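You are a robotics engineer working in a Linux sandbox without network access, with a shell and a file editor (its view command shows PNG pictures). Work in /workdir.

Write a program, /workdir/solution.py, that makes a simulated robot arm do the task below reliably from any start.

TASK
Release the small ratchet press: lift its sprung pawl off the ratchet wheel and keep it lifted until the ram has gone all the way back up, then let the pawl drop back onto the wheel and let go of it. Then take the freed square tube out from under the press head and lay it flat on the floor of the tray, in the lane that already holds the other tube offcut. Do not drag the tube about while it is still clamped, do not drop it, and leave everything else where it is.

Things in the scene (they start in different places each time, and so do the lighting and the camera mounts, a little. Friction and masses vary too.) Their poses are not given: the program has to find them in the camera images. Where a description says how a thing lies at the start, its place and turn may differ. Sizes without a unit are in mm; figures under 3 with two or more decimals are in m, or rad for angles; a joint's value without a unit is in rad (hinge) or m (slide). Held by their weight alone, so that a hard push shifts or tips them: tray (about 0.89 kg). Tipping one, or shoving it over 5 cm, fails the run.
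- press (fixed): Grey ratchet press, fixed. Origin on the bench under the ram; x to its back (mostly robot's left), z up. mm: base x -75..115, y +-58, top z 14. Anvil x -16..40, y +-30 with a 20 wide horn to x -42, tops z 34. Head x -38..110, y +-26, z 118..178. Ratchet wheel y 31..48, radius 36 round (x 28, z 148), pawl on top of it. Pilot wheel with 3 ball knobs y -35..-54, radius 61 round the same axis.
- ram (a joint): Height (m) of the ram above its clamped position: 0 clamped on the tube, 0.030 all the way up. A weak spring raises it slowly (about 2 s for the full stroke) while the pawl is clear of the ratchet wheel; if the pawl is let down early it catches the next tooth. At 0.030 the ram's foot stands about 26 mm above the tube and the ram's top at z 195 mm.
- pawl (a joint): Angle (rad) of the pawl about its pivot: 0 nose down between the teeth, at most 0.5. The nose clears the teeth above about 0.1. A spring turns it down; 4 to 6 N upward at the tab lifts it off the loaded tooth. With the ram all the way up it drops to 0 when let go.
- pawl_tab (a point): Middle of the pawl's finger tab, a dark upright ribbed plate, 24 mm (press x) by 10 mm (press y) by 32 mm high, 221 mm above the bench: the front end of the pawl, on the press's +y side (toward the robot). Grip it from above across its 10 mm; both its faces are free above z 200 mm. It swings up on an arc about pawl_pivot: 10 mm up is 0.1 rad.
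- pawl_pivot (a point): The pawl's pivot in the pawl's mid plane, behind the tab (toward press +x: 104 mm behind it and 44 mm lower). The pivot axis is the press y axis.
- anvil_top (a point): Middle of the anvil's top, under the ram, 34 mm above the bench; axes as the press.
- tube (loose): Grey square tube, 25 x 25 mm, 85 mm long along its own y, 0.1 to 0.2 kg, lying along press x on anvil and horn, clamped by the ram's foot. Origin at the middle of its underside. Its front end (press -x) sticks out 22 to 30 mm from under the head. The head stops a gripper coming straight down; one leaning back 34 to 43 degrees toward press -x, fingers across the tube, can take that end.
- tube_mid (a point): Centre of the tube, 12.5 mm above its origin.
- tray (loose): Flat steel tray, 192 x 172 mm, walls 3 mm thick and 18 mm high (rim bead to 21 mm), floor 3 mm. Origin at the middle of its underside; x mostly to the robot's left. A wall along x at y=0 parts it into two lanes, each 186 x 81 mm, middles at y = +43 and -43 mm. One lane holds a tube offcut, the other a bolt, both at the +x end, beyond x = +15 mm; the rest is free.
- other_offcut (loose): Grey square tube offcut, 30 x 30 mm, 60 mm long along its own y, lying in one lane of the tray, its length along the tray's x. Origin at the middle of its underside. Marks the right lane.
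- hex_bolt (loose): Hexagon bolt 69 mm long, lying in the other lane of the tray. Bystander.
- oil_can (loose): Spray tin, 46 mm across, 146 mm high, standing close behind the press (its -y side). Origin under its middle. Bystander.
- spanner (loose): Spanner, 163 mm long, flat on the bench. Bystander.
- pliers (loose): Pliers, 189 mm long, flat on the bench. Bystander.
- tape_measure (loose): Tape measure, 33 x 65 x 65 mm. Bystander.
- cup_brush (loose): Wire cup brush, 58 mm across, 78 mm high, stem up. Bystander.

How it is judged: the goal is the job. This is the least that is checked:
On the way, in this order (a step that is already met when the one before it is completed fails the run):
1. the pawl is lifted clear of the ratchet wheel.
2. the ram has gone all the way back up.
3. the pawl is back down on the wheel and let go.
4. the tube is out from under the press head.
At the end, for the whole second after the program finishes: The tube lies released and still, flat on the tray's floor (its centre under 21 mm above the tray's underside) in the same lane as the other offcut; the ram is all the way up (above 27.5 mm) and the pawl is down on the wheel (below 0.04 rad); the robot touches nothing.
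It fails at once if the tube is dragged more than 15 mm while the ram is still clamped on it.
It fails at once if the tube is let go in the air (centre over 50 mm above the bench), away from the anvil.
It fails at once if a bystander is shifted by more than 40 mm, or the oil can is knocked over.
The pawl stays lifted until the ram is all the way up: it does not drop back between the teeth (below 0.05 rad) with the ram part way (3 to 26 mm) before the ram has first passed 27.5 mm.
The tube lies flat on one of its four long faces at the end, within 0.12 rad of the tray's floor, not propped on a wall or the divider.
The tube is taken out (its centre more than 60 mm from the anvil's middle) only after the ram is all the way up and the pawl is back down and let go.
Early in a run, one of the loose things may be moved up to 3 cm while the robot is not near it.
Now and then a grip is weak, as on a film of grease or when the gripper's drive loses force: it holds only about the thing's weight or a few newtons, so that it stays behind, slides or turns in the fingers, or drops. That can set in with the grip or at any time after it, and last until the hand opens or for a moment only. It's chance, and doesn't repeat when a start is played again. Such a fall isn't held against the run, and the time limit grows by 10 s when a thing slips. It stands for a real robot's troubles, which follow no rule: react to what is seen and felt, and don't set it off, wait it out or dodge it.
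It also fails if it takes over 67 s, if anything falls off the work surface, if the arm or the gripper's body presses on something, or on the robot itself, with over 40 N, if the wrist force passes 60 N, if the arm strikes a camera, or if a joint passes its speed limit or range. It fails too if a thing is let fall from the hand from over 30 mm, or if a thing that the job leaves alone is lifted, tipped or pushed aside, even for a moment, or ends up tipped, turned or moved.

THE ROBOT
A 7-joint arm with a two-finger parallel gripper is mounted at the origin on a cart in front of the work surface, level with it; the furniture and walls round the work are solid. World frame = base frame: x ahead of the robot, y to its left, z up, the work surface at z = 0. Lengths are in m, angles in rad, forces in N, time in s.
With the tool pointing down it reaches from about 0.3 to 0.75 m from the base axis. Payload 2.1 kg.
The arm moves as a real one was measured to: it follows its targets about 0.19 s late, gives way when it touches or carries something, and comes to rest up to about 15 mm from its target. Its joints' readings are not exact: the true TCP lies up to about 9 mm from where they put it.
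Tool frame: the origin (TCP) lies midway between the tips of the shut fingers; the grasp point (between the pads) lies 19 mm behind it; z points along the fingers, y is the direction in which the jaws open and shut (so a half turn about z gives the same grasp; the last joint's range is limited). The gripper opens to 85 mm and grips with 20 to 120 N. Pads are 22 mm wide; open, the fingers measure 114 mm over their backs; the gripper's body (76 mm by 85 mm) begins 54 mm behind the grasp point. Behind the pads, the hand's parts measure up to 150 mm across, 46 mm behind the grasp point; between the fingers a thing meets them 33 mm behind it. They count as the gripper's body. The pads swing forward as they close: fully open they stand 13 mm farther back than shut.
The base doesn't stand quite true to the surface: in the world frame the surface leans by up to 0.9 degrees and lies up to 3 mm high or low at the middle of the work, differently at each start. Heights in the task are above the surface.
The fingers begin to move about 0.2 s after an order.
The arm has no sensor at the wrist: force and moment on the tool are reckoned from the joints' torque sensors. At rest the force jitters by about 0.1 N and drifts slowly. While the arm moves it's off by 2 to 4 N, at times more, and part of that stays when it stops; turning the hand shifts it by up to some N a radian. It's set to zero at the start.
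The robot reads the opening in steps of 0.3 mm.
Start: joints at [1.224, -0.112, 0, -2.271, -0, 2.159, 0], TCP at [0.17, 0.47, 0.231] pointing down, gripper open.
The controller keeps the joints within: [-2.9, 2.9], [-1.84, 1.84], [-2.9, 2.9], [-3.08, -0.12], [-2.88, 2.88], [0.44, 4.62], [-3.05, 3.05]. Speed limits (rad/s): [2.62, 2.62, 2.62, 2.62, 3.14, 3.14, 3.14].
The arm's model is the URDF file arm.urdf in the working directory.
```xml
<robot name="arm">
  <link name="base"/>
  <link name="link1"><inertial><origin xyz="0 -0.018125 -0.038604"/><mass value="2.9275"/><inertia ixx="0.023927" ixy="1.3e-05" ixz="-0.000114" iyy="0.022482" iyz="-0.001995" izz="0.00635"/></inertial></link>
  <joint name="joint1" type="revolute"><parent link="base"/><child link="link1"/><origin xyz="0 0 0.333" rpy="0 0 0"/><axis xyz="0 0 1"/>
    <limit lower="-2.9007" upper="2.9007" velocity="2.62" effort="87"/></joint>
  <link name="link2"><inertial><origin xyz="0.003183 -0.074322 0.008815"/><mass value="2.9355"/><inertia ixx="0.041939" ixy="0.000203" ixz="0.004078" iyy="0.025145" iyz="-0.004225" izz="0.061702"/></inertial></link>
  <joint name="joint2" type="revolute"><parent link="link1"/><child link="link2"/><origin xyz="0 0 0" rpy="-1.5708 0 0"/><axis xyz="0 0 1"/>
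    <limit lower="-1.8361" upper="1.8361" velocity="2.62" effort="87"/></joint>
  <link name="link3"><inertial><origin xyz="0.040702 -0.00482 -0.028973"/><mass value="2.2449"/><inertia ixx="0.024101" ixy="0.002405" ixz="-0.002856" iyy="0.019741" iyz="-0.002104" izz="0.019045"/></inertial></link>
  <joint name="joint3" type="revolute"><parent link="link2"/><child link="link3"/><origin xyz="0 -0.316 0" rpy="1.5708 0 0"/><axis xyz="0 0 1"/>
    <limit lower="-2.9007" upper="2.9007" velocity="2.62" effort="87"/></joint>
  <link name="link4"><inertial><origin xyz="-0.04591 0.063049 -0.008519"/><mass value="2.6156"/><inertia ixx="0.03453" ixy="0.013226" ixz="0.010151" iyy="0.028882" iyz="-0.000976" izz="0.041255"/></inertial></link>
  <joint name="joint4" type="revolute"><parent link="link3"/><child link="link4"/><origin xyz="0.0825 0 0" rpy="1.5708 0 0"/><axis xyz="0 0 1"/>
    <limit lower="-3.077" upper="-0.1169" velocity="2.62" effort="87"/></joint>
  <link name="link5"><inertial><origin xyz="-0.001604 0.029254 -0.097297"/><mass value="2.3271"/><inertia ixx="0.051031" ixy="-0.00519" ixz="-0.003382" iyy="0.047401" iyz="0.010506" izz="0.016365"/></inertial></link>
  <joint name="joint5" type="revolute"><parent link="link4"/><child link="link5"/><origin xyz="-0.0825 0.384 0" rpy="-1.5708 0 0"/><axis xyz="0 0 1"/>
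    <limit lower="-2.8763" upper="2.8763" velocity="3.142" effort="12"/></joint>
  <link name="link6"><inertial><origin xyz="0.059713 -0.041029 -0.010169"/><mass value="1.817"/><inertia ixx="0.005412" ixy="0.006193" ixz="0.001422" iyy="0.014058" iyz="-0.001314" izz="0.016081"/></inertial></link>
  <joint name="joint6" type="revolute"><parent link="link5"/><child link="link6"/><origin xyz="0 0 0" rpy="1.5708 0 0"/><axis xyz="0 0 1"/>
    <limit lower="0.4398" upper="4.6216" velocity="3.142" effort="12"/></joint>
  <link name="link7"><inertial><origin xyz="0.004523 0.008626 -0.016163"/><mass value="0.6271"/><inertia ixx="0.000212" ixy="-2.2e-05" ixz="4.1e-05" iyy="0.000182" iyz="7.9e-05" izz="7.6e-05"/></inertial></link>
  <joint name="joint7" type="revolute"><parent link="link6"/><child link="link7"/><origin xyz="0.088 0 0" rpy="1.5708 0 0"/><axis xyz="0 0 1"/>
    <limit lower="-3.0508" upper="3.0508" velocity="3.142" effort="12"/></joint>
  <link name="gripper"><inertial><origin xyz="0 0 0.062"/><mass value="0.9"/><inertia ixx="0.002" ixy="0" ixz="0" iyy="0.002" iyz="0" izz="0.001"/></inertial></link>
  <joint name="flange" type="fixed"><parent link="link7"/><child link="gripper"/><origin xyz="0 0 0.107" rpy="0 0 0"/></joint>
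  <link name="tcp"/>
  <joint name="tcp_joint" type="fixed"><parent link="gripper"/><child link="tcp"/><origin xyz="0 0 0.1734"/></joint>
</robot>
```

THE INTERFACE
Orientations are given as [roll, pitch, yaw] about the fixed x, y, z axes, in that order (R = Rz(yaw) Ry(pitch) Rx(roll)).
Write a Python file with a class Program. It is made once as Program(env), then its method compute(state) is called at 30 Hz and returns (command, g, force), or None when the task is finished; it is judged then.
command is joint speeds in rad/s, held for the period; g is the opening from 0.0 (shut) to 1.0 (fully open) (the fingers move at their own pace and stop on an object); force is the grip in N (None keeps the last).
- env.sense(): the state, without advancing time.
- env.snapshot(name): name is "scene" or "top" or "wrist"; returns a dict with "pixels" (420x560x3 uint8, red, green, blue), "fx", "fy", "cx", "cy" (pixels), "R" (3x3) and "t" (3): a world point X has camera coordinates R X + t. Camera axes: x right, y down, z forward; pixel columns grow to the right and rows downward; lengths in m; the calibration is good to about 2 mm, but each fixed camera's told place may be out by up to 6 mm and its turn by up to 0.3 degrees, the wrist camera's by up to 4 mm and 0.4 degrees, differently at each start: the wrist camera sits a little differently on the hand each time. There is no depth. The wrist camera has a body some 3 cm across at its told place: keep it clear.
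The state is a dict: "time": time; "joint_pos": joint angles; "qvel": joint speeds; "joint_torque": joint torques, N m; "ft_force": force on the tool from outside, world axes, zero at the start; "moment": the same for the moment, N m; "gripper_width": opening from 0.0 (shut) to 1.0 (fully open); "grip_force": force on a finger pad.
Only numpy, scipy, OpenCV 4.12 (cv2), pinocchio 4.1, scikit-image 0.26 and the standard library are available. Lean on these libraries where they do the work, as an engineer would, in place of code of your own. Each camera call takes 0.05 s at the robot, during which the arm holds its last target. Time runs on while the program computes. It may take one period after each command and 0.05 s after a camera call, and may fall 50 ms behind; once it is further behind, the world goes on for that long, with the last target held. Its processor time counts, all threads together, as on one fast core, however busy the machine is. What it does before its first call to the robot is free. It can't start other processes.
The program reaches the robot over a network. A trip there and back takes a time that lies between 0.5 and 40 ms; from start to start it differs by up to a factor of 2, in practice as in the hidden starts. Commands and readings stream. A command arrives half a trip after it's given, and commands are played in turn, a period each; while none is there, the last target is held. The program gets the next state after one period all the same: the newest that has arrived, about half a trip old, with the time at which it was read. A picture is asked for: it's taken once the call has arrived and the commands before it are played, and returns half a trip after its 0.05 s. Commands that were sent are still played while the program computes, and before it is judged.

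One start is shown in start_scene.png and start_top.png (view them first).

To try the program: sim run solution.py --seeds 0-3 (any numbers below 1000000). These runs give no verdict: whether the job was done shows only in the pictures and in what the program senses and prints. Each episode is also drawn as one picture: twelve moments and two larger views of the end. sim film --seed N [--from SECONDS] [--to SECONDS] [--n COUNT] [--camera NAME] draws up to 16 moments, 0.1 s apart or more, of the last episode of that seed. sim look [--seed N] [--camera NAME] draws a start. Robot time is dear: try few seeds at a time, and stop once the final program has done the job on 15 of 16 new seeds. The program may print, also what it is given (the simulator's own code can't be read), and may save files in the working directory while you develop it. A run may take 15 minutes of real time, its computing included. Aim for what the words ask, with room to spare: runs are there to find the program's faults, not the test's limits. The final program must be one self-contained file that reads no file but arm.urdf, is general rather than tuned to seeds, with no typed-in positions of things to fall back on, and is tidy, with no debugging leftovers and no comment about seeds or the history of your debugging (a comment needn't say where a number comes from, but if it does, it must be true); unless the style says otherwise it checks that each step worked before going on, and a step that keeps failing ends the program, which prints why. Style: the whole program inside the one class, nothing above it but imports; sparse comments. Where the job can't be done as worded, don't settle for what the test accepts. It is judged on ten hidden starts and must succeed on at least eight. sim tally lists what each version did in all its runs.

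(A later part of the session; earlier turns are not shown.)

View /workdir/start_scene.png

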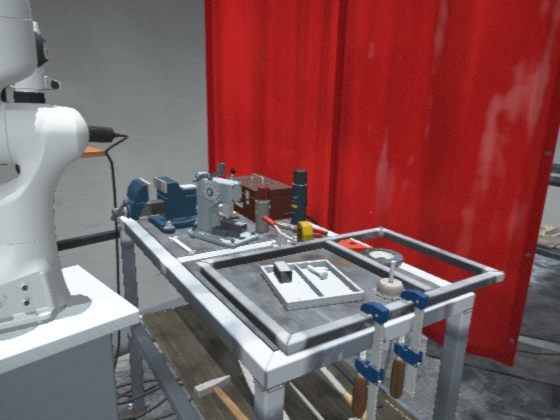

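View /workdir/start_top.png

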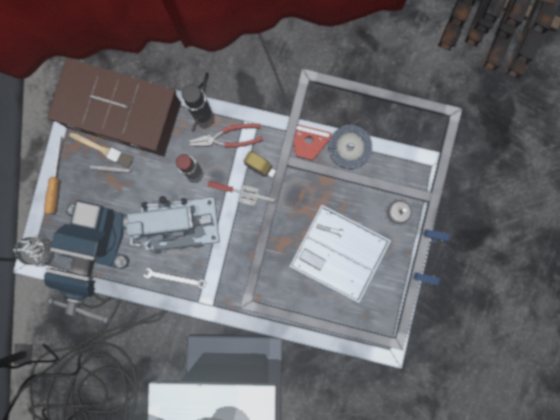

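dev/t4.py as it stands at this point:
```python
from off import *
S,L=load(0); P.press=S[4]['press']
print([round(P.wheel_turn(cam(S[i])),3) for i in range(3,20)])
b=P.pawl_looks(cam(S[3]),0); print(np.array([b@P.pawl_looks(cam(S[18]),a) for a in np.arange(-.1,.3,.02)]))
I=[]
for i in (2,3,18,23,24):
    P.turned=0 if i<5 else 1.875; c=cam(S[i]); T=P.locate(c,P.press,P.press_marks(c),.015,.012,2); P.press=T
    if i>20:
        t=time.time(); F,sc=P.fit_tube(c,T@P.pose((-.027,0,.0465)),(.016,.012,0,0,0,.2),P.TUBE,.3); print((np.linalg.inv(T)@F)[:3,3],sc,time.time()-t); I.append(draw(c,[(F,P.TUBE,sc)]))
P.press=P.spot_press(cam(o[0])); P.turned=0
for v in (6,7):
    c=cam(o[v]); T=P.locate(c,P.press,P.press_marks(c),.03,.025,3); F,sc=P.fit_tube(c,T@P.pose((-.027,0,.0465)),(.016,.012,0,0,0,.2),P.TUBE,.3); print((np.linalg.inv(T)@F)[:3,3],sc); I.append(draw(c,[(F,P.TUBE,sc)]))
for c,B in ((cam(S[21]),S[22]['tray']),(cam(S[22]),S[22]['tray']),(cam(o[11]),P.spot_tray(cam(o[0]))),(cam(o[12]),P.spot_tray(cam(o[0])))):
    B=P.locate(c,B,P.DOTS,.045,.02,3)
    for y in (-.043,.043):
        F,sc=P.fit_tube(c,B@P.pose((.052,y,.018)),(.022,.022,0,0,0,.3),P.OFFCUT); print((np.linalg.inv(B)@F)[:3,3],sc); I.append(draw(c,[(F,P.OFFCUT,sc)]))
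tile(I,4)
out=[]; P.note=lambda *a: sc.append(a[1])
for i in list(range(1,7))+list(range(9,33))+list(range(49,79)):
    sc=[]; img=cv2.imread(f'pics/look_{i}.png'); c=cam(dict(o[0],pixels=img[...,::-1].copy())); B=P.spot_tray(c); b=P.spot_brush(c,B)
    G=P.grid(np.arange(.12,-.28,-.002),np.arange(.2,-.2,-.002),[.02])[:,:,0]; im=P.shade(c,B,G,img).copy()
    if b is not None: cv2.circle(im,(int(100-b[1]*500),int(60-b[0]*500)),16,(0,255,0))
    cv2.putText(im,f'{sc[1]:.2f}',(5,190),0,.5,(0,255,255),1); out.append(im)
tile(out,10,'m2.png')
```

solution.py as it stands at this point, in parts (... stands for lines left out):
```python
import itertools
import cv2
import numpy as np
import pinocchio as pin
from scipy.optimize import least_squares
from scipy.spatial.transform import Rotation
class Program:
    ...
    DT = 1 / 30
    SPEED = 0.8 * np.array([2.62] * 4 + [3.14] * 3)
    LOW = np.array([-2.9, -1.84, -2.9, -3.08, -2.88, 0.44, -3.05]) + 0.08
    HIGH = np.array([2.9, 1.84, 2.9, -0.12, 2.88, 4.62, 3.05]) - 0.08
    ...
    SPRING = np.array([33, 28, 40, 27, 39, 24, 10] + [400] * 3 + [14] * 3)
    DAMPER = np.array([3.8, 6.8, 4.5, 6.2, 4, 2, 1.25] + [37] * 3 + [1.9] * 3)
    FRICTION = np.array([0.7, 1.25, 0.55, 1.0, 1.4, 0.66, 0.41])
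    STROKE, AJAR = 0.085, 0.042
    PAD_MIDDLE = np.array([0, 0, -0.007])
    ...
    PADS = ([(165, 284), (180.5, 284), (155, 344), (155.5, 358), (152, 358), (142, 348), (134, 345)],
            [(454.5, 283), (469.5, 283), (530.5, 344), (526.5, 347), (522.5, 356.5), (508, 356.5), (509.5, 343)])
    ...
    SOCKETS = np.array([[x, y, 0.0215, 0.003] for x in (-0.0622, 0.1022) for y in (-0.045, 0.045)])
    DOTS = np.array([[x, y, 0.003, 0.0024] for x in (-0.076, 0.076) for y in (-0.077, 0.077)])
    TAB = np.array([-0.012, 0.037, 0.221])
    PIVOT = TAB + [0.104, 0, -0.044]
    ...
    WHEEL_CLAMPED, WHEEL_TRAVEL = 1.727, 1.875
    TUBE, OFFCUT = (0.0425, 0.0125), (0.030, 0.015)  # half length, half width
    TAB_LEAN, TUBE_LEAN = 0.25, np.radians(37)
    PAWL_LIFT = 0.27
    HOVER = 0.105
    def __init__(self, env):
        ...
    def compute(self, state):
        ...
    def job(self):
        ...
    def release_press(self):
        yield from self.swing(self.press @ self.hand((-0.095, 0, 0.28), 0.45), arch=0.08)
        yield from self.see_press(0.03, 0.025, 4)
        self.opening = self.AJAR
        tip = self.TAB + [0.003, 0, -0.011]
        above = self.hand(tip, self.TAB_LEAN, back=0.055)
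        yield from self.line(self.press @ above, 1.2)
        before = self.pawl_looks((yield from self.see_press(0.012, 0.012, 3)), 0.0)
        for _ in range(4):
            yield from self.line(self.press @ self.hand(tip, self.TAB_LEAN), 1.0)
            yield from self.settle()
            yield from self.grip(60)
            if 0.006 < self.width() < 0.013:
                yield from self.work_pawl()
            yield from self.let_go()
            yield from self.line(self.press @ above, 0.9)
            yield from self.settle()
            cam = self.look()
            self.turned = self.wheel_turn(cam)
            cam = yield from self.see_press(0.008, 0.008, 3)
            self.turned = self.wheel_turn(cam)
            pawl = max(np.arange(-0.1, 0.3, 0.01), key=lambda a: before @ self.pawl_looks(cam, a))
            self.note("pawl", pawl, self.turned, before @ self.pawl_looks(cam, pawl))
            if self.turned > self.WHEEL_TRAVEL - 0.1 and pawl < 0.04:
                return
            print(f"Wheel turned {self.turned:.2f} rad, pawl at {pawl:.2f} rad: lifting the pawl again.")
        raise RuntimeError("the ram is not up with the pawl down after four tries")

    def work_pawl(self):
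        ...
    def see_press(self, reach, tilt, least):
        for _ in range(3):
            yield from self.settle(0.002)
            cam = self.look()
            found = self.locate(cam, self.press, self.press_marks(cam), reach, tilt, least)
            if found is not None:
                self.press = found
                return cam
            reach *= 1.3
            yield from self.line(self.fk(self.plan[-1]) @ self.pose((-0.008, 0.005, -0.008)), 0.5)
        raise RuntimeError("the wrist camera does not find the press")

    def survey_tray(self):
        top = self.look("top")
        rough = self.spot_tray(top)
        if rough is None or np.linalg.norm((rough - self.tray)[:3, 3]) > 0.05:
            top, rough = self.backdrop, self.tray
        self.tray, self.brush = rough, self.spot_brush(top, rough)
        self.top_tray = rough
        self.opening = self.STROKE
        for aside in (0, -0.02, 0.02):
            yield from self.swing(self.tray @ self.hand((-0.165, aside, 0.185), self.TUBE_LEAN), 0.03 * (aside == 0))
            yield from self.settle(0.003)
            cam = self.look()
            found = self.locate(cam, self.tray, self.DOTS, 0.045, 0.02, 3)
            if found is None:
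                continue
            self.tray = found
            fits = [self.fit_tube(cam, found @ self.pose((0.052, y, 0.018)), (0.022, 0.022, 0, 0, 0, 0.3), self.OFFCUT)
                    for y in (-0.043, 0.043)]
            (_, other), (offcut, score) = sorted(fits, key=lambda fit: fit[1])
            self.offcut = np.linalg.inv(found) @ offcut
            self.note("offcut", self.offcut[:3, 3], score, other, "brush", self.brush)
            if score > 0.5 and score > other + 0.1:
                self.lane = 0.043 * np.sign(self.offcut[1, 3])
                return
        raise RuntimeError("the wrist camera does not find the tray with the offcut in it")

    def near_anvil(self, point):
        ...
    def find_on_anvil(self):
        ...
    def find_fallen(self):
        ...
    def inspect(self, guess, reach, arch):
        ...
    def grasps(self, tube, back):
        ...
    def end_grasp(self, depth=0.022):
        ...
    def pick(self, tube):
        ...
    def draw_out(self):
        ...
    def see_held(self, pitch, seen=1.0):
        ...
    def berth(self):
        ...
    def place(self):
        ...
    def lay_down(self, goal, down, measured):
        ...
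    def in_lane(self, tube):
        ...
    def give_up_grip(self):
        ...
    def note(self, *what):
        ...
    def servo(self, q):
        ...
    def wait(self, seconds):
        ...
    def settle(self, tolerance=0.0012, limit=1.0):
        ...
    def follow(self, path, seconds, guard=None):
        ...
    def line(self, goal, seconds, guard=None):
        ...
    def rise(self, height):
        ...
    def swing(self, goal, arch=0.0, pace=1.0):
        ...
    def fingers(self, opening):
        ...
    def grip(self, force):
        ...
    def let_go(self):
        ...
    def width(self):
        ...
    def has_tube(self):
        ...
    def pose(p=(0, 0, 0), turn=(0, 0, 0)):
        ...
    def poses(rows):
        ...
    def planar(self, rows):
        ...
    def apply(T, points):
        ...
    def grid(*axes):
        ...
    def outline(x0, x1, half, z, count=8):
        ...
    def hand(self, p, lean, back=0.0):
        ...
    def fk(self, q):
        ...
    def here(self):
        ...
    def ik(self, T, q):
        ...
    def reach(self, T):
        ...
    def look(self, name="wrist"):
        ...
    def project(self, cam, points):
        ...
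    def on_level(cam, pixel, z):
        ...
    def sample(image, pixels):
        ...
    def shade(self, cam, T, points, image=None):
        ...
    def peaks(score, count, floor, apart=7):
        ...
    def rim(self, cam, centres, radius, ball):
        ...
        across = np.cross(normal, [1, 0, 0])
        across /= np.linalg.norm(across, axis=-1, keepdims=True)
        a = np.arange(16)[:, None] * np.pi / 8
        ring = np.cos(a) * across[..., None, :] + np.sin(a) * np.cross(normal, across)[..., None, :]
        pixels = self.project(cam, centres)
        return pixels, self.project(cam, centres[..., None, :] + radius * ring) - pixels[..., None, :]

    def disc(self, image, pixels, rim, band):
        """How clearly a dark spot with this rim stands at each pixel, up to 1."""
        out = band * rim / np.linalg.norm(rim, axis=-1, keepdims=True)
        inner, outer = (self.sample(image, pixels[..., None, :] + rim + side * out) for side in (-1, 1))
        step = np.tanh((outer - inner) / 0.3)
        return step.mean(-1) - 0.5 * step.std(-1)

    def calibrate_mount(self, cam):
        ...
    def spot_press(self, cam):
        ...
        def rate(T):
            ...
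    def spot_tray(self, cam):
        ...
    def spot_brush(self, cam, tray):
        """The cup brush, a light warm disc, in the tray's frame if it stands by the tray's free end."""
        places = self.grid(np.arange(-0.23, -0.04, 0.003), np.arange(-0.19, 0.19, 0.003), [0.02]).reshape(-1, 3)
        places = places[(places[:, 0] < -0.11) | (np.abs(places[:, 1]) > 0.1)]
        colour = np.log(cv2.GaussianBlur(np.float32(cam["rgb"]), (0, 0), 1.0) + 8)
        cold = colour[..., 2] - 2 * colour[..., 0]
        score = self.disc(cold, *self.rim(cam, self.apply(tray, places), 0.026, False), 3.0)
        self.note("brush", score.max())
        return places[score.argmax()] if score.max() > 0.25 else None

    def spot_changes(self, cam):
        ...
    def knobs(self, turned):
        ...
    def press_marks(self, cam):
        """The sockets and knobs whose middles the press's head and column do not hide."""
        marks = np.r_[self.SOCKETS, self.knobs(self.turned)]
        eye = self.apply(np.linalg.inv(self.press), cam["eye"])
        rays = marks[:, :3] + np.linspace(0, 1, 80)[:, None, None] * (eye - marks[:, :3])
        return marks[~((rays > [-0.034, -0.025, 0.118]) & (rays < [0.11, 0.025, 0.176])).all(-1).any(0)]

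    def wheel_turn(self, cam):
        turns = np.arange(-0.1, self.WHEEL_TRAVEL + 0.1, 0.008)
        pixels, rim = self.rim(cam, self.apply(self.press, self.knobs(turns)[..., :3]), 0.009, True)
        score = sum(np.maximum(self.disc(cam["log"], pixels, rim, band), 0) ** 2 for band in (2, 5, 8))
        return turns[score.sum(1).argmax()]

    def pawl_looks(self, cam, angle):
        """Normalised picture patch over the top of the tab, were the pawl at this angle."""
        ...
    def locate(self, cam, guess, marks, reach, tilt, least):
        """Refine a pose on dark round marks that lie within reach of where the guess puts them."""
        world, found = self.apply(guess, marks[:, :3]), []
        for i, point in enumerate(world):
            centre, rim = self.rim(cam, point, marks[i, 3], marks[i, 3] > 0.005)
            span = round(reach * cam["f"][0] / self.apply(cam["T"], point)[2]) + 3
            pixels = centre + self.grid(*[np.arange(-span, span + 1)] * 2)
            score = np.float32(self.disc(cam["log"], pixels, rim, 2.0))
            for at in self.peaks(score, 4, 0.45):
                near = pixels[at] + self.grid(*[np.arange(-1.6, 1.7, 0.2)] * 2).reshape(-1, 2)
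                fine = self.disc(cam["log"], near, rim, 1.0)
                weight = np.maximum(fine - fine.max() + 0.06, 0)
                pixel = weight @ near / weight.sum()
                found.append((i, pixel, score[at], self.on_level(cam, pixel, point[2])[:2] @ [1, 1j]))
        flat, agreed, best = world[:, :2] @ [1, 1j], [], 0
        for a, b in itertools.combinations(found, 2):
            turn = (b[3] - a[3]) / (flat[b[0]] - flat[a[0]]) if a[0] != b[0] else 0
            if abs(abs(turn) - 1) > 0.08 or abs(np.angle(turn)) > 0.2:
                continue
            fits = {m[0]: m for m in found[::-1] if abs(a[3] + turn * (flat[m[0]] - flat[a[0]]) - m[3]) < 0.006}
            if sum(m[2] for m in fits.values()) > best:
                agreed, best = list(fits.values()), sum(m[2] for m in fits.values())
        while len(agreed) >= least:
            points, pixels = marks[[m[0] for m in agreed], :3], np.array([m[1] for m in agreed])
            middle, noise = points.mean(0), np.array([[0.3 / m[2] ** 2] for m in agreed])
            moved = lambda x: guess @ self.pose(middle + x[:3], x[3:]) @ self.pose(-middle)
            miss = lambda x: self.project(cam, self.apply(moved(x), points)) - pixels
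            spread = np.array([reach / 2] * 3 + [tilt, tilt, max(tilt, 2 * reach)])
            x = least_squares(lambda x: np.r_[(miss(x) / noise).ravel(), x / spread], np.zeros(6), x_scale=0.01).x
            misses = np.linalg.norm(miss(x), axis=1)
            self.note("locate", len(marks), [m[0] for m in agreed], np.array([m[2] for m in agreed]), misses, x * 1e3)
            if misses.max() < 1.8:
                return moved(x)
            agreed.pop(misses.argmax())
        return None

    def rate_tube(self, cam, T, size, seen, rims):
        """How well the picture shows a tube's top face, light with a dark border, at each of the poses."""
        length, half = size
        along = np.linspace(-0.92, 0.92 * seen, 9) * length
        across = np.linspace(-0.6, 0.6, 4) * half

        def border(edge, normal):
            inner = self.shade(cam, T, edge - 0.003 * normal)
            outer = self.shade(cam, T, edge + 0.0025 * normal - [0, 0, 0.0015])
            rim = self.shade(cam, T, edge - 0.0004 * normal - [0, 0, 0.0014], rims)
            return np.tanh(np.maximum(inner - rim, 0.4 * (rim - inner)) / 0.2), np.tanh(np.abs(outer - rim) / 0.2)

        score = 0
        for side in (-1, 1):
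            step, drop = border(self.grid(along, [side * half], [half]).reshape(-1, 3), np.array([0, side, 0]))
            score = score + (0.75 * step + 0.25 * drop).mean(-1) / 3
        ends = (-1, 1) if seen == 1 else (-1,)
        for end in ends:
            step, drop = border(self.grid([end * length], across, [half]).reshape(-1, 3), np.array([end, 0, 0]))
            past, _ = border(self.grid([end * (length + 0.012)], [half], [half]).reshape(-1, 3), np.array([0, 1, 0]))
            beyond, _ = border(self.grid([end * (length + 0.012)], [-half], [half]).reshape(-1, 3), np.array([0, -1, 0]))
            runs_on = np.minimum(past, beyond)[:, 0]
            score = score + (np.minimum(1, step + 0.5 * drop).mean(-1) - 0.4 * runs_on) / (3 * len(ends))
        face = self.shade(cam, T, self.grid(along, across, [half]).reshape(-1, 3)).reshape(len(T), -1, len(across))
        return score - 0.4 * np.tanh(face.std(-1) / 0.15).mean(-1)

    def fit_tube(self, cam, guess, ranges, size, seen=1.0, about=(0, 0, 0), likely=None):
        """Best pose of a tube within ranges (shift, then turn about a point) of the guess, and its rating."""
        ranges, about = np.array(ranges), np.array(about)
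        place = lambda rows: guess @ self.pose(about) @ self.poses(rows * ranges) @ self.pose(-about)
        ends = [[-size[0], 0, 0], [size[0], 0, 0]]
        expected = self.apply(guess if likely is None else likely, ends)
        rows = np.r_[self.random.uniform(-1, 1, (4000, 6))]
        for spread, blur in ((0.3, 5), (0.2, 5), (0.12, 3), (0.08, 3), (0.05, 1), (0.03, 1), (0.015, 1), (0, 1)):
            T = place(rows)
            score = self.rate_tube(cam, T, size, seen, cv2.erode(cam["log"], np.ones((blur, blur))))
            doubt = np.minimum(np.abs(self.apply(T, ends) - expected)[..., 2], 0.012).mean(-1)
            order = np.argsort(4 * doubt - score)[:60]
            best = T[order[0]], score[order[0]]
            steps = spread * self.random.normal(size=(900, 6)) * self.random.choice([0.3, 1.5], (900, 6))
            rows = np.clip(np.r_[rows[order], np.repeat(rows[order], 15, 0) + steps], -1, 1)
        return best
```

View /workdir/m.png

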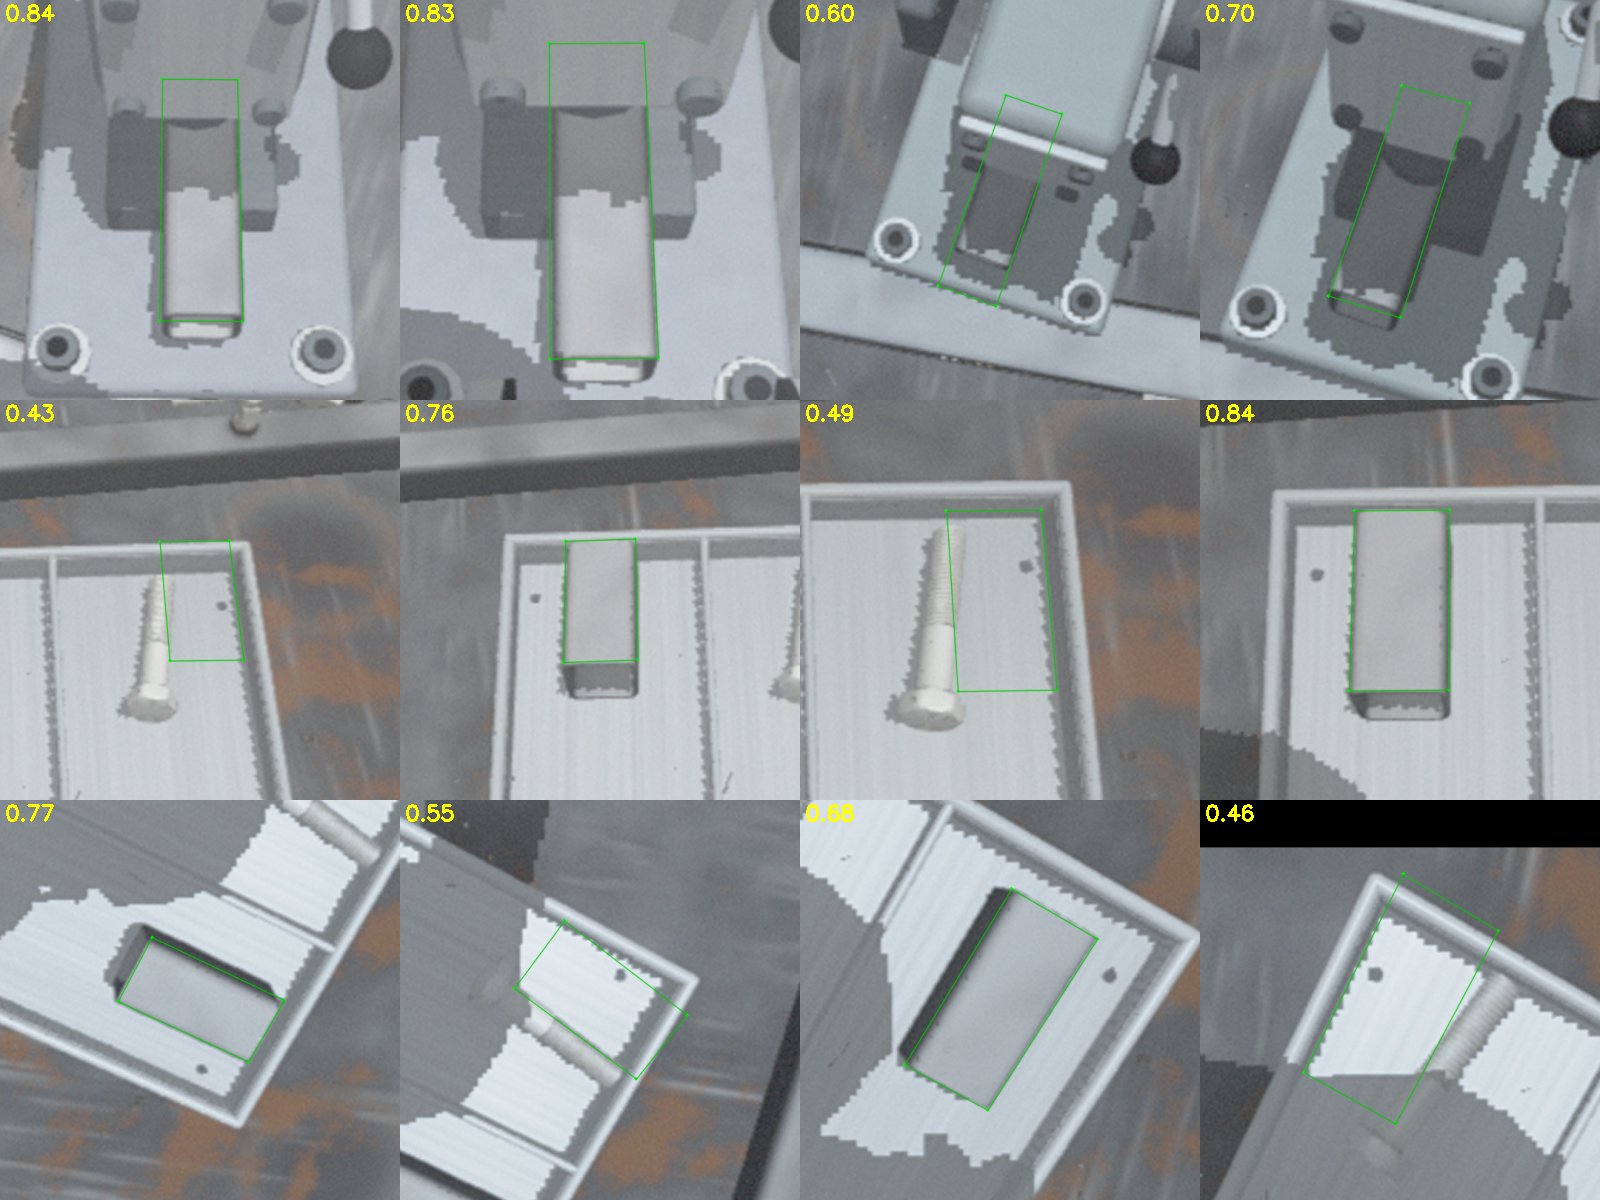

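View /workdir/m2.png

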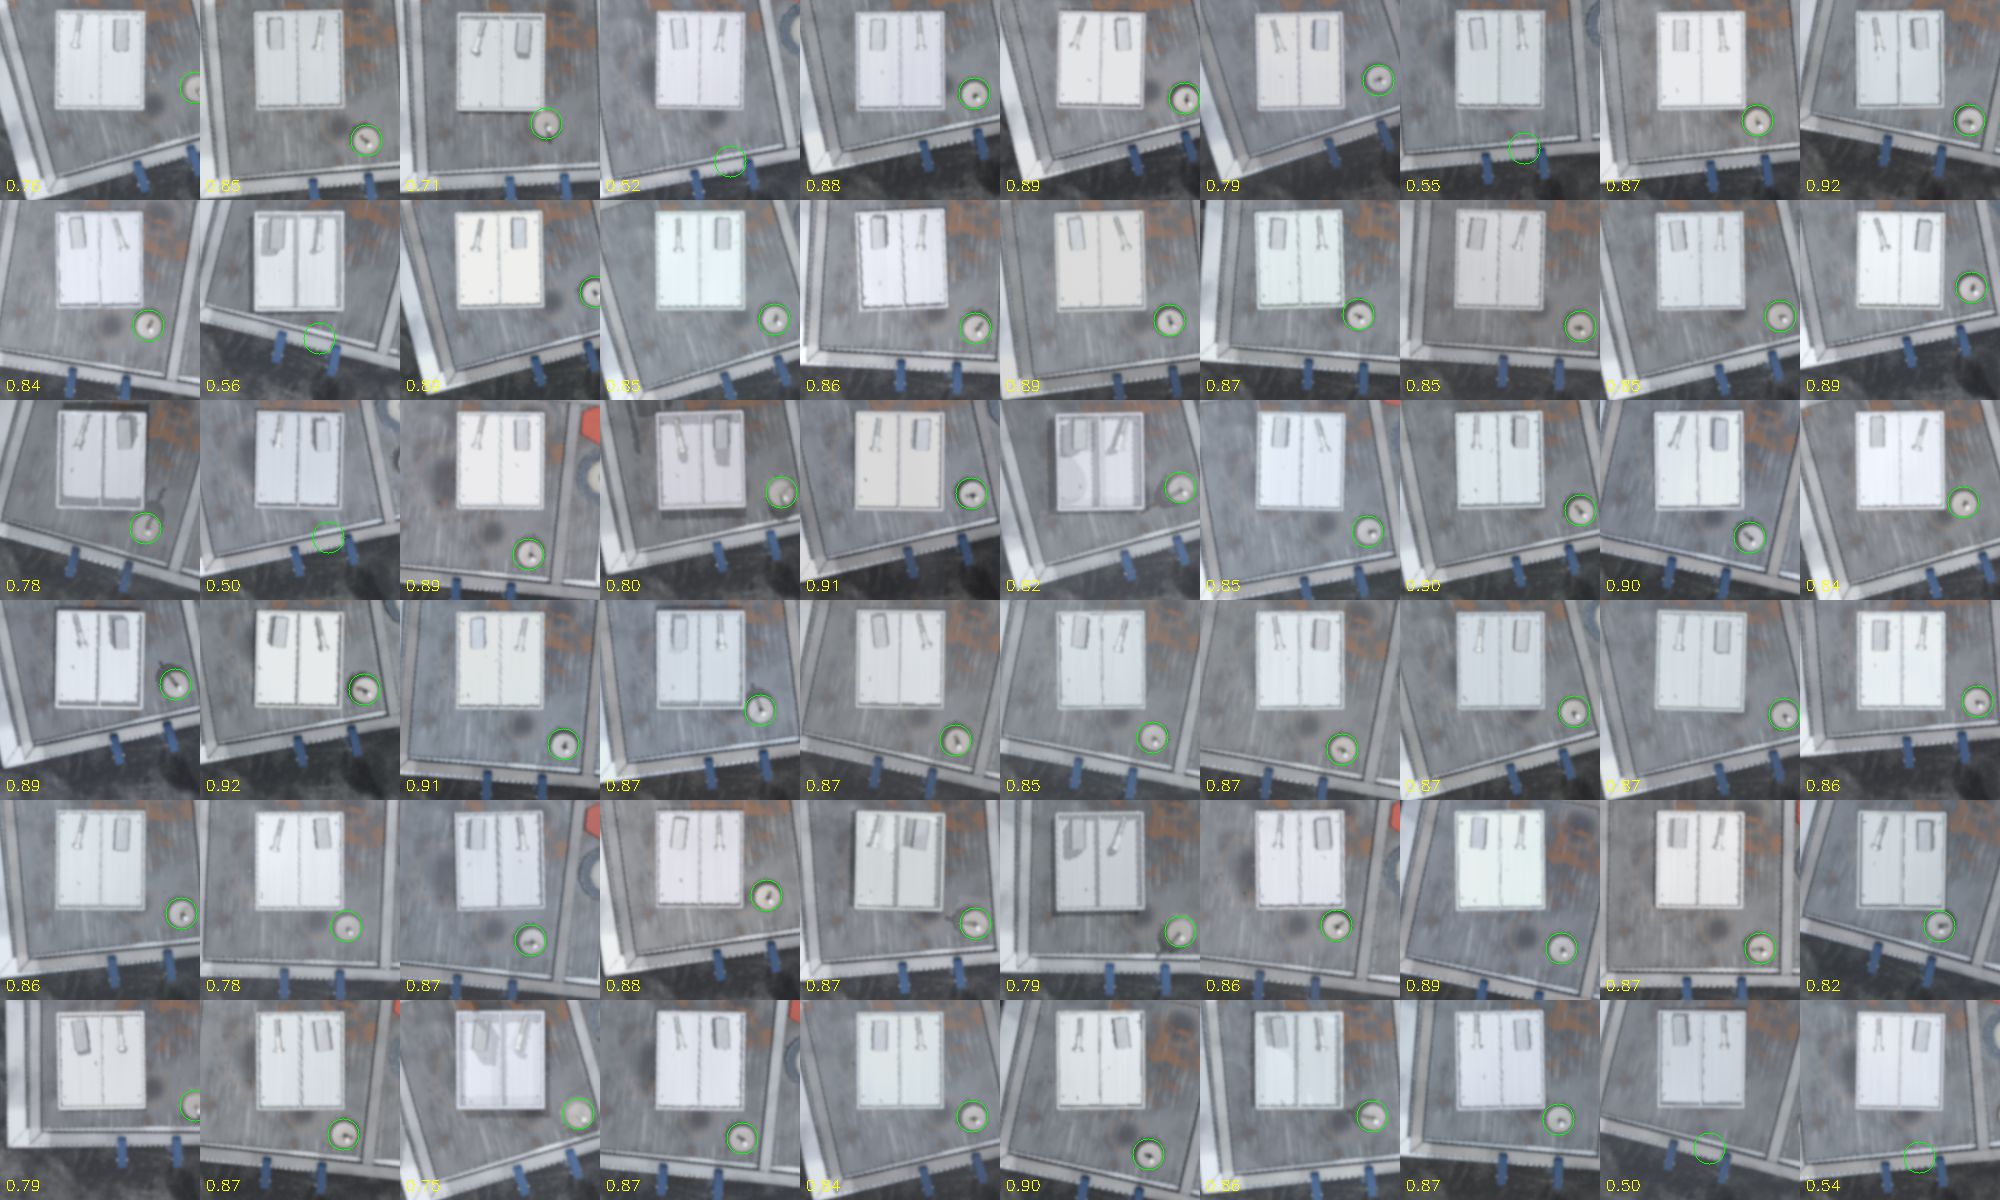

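```bash
cd /workdir; python3 - <<'E'
s=open('solution.py').read()
def rep(a,b,n=1):
    global s
    assert s.count(a)>=1,a
    s=s.replace(a,b)
rep("score.max() > 0.25 else","score.max() > 0.63 else")
rep('''    def disc(self, image, pixels, rim, band):
        """How clearly a dark spot with this rim stands at each pixel, up to 1."""''','''    def disc(self, image, pixels, rim, band, hidden=0):
        """How clearly a dark spot with this rim stands at each pixel, up to 1; some of the rim may be hidden."""''')
rep("step = np.tanh((outer - inner) / 0.3)\n","step = np.sort(np.tanh((outer - inner) / 0.3), -1)[..., hidden:]\n")
rep('''            centre, rim = self.rim(cam, point, marks[i, 3], marks[i, 3] > 0.005)
''','''            ball = marks[i, 3] > 0.005
            centre, rim = self.rim(cam, point, marks[i, 3], ball)
''')
rep('pixels, rim, 2.0))\n            for at in self.peaks(score, 4, 0.45)','pixels, rim, 2.0, 4 * ball))\n            for at in self.peaks(score, 4, 0.72)')
rep("near, rim, 1.0)","near, rim, 1.0, 4 * ball)")
rep("turns = np.arange(-0.1, self.WHEEL_TRAVEL + 0.1, 0.008)","turns = self.turned + np.arange(-0.3, 1.79, 0.008)")
rep('''pixels, rim, band), 0) ** 2 for band in (2, 5, 8))
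        return turns[score.sum(1).argmax()]''','''pixels, rim, band, 4), 0) ** 2 for band in (1.5, 4, 8))
        self.turned = turns[score.sum(1).argmax()]
        return self.turned''')
rep('''    def wheel_turn(self, cam):
''','''    def wheel_turn(self, cam):
        """The pilot wheel's turn since the start. It only goes forward, which tells its three knobs apart."""
''')
a=s.index("    def rate_tube"); b=s.index("    def fit_tube")
s=s[:a]+'''    def rate_tube(self, cam, T, size, seen, rims):
        """How well the picture shows a tube at each of the poses: a light top and a mouth, both with dark borders."""
        length, half = size
        along, across = np.linspace(-0.92, 0.92 * seen, 9) * length, np.linspace(-0.6, 0.6, 4) * half
        row = lambda x, y, z: self.grid(*map(np.atleast_1d, (x, y, z))).reshape(-1, 3)

        def border(edge, normal):
            normal = np.array(normal)
            inner = self.shade(cam, T, edge - 0.003 * normal)
            outer = self.shade(cam, T, edge + 0.0025 * normal - [0, 0, 0.0015])
            rim = self.shade(cam, T, edge - 0.0004 * normal - [0, 0, 0.0014], rims)
            return np.tanh(np.maximum(inner - rim, 0.4 * (rim - inner)) / 0.2), np.tanh(np.abs(outer - rim) / 0.2)

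        parts = []
        for side in (-1, 1):
            step, drop = border(row(along, side * half, half), (0, side, 0))
            parts.append((0.75 * step + 0.25 * drop).mean(-1))
        for end in (-1, 1) if seen == 1 else (-1,):
            step, drop = border(row(end * length, across, half), (end, 0, 0))
            runs_on = np.minimum(*(border(row(end * (length + 0.014), y * half, half), (0, y, 0))[0] for y in (-1, 1)))
            parts.append(np.minimum(1, step + 0.5 * drop).mean(-1) - 0.4 * runs_on[:, 0])
        walls = self.shade(cam, T, row(-length, [-half + 0.0012, half - 0.0012], across[:3]), rims)
        hollow = self.shade(cam, T, row(-length, [-half + 0.005, half - 0.005], across[:3]))
        sight = T[:, :3, 3] - length * T[:, :3, 0] - cam["eye"]
        facing = np.clip((sight * T[:, :3, 0]).sum(-1) / np.linalg.norm(sight, axis=-1) / 0.1 - 0.7, 0, 1)
        mouth = np.tanh((hollow - walls) / 0.2).mean(-1)
        face = self.shade(cam, T, row(along, across, half)).reshape(len(T), -1, len(across))
        return (sum(parts) + facing * mouth) / (len(parts) + facing) - 0.3 * np.tanh(face.std(-1) / 0.15).mean(-1)

'''+s[b:]
rep('''            cam = self.look()
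            self.turned = self.wheel_turn(cam)
            cam = yield from self.see_press(0.008, 0.008, 3)
            self.turned = self.wheel_turn(cam)
''','''            cam = self.look()
            self.wheel_turn(cam)
''')
rep('''        before = self.pawl_looks((yield from self.see_press(0.012, 0.012, 3)), 0.0)
''','''        cam = yield from self.see_press(0.012, 0.012, 3)
        before = self.pawl_looks(cam, 0.0)
        self.note("wheel0", self.wheel_turn(cam))
''')
rep("(0.052, y, 0.018)), (0.022, 0.022, 0, 0, 0, 0.3)","(0.05, y, 0.018)), (0.016, 0.016, 0, 0, 0, 0.25)")
open('solution.py','w').write(s)
t=open('dev/t4.py').read()
t=t[:t.index("out=[]; P.note")].replace("(.052,y,.018)),(.022,.022,0,0,0,.3)","(.05,y,.018)),(.016,.016,0,0,0,.25)")
open('dev/t4.py','w').write(t)
E
OMP_NUM_THREADS=1 python3 dev/t4.py
```

```text
[np.float64(0.004), np.float64(0.024), np.float64(0.028), np.float64(0.656), np.float64(0.924), np.float64(1.184), np.float64(1.516), np.float64(1.728), np.float64(1.94), np.float64(1.976), np.float64(1.972), np.float64(1.976), np.float64(1.972), np.float64(1.944), np.float64(1.964), np.float64(1.912), np.float64(2.092)]
[0.716 0.745 0.776 0.814 0.859 0.888 0.882 0.858 0.832 0.798 0.746 0.671 0.581 0.495 0.469 0.438 0.412 0.393 0.363 0.302]
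    locate 6 [5, 4, 3, 0] [0.954 0.963 0.963 0.938] [0.039 0.099 0.028 0.061] [-2.454  1.442 -6.834  6.227  1.153  0.308]
    locate 5 [2, 1, 0] [0.941 0.83  0.948] [0.008 0.014 0.003] [ 2.458 -1.981  3.567  2.481 -0.715  1.129]
    locate 4 [3, 2, 1, 0] [0.838 0.947 0.844 0.954] [0.604 0.789 1.259 0.399] [ 0.281 -1.032 -4.714 14.324  7.894  2.624]
    locate 6 [5, 1, 0] [0.976 0.983 0.927] [0.184 0.234 0.428] [ -0.232   6.899  -1.697  -9.878 -10.017  -1.771]
[-0.02  -0.002  0.047] 0.854200791567564 0.27350473403930664
    locate 5 [4, 1, 0] [0.978 0.954 0.88 ] [0.115 0.19  0.374] [ 1.115 -0.426  1.9   -6.392 -8.745 -0.077]
[-0.021 -0.002  0.046] 0.8734466508030891 0.2969851493835449
    press 1.9831365
    locate 7 [6, 5, 4, 2, 1, 0] [0.994 0.995 0.997 0.93  0.928 0.943] [0.929 0.162 0.367 1.062 0.382 0.177] [-11.775  -4.699   7.149 -21.845  -0.882  10.164]
[-0.035  0.005  0.046] 0.615660659968853
    locate 6 [4, 3, 2, 1, 0] [0.998 0.855 0.977 0.937 0.93 ] [0.384 0.323 0.218 0.483 0.246] [-10.902   0.53    3.927 -12.539   2.599  22.338]
[-0.017  0.001  0.046] 0.7358718253672123
    tray 0.94537026
    tray 0.94537026
    locate 4 [3, 2, 1] [0.92  0.849 0.941] [0.17  0.164 0.093] [-0.294 -0.117  0.852  1.967  9.782  2.222]
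[ 0.044 -0.059  0.018] 0.3948059998452663
[0.053 0.045 0.018] 0.726323165744543
    locate 4 [3, 2, 1] [0.933 0.867 0.908] [0.164 0.153 0.113] [-0.893 -2.199  5.518  2.521  9.54   8.017]
[ 0.05  -0.059  0.018] 0.44345109909772873
[0.054 0.045 0.018] 0.8382433440536261
    locate 4 [3, 2, 1, 0] [0.966 0.967 0.932 0.941] [0.117 0.037 0.162 0.127] [ -8.636  -6.128   2.963 -13.913  10.389  28.352]
[ 0.053 -0.04   0.018] 0.7567427647325211
[0.066 0.027 0.018] 0.42423291243612765
    locate 4 [3, 2, 1, 0] [0.971 0.964 0.936 0.947] [0.027 0.045 0.037 0.059] [-10.438  -5.587   3.867  -7.888   8.328  31.231]
[ 0.052 -0.04   0.018] 0.6787648424506187
[0.064 0.057 0.018] 0.40009913593530655
```

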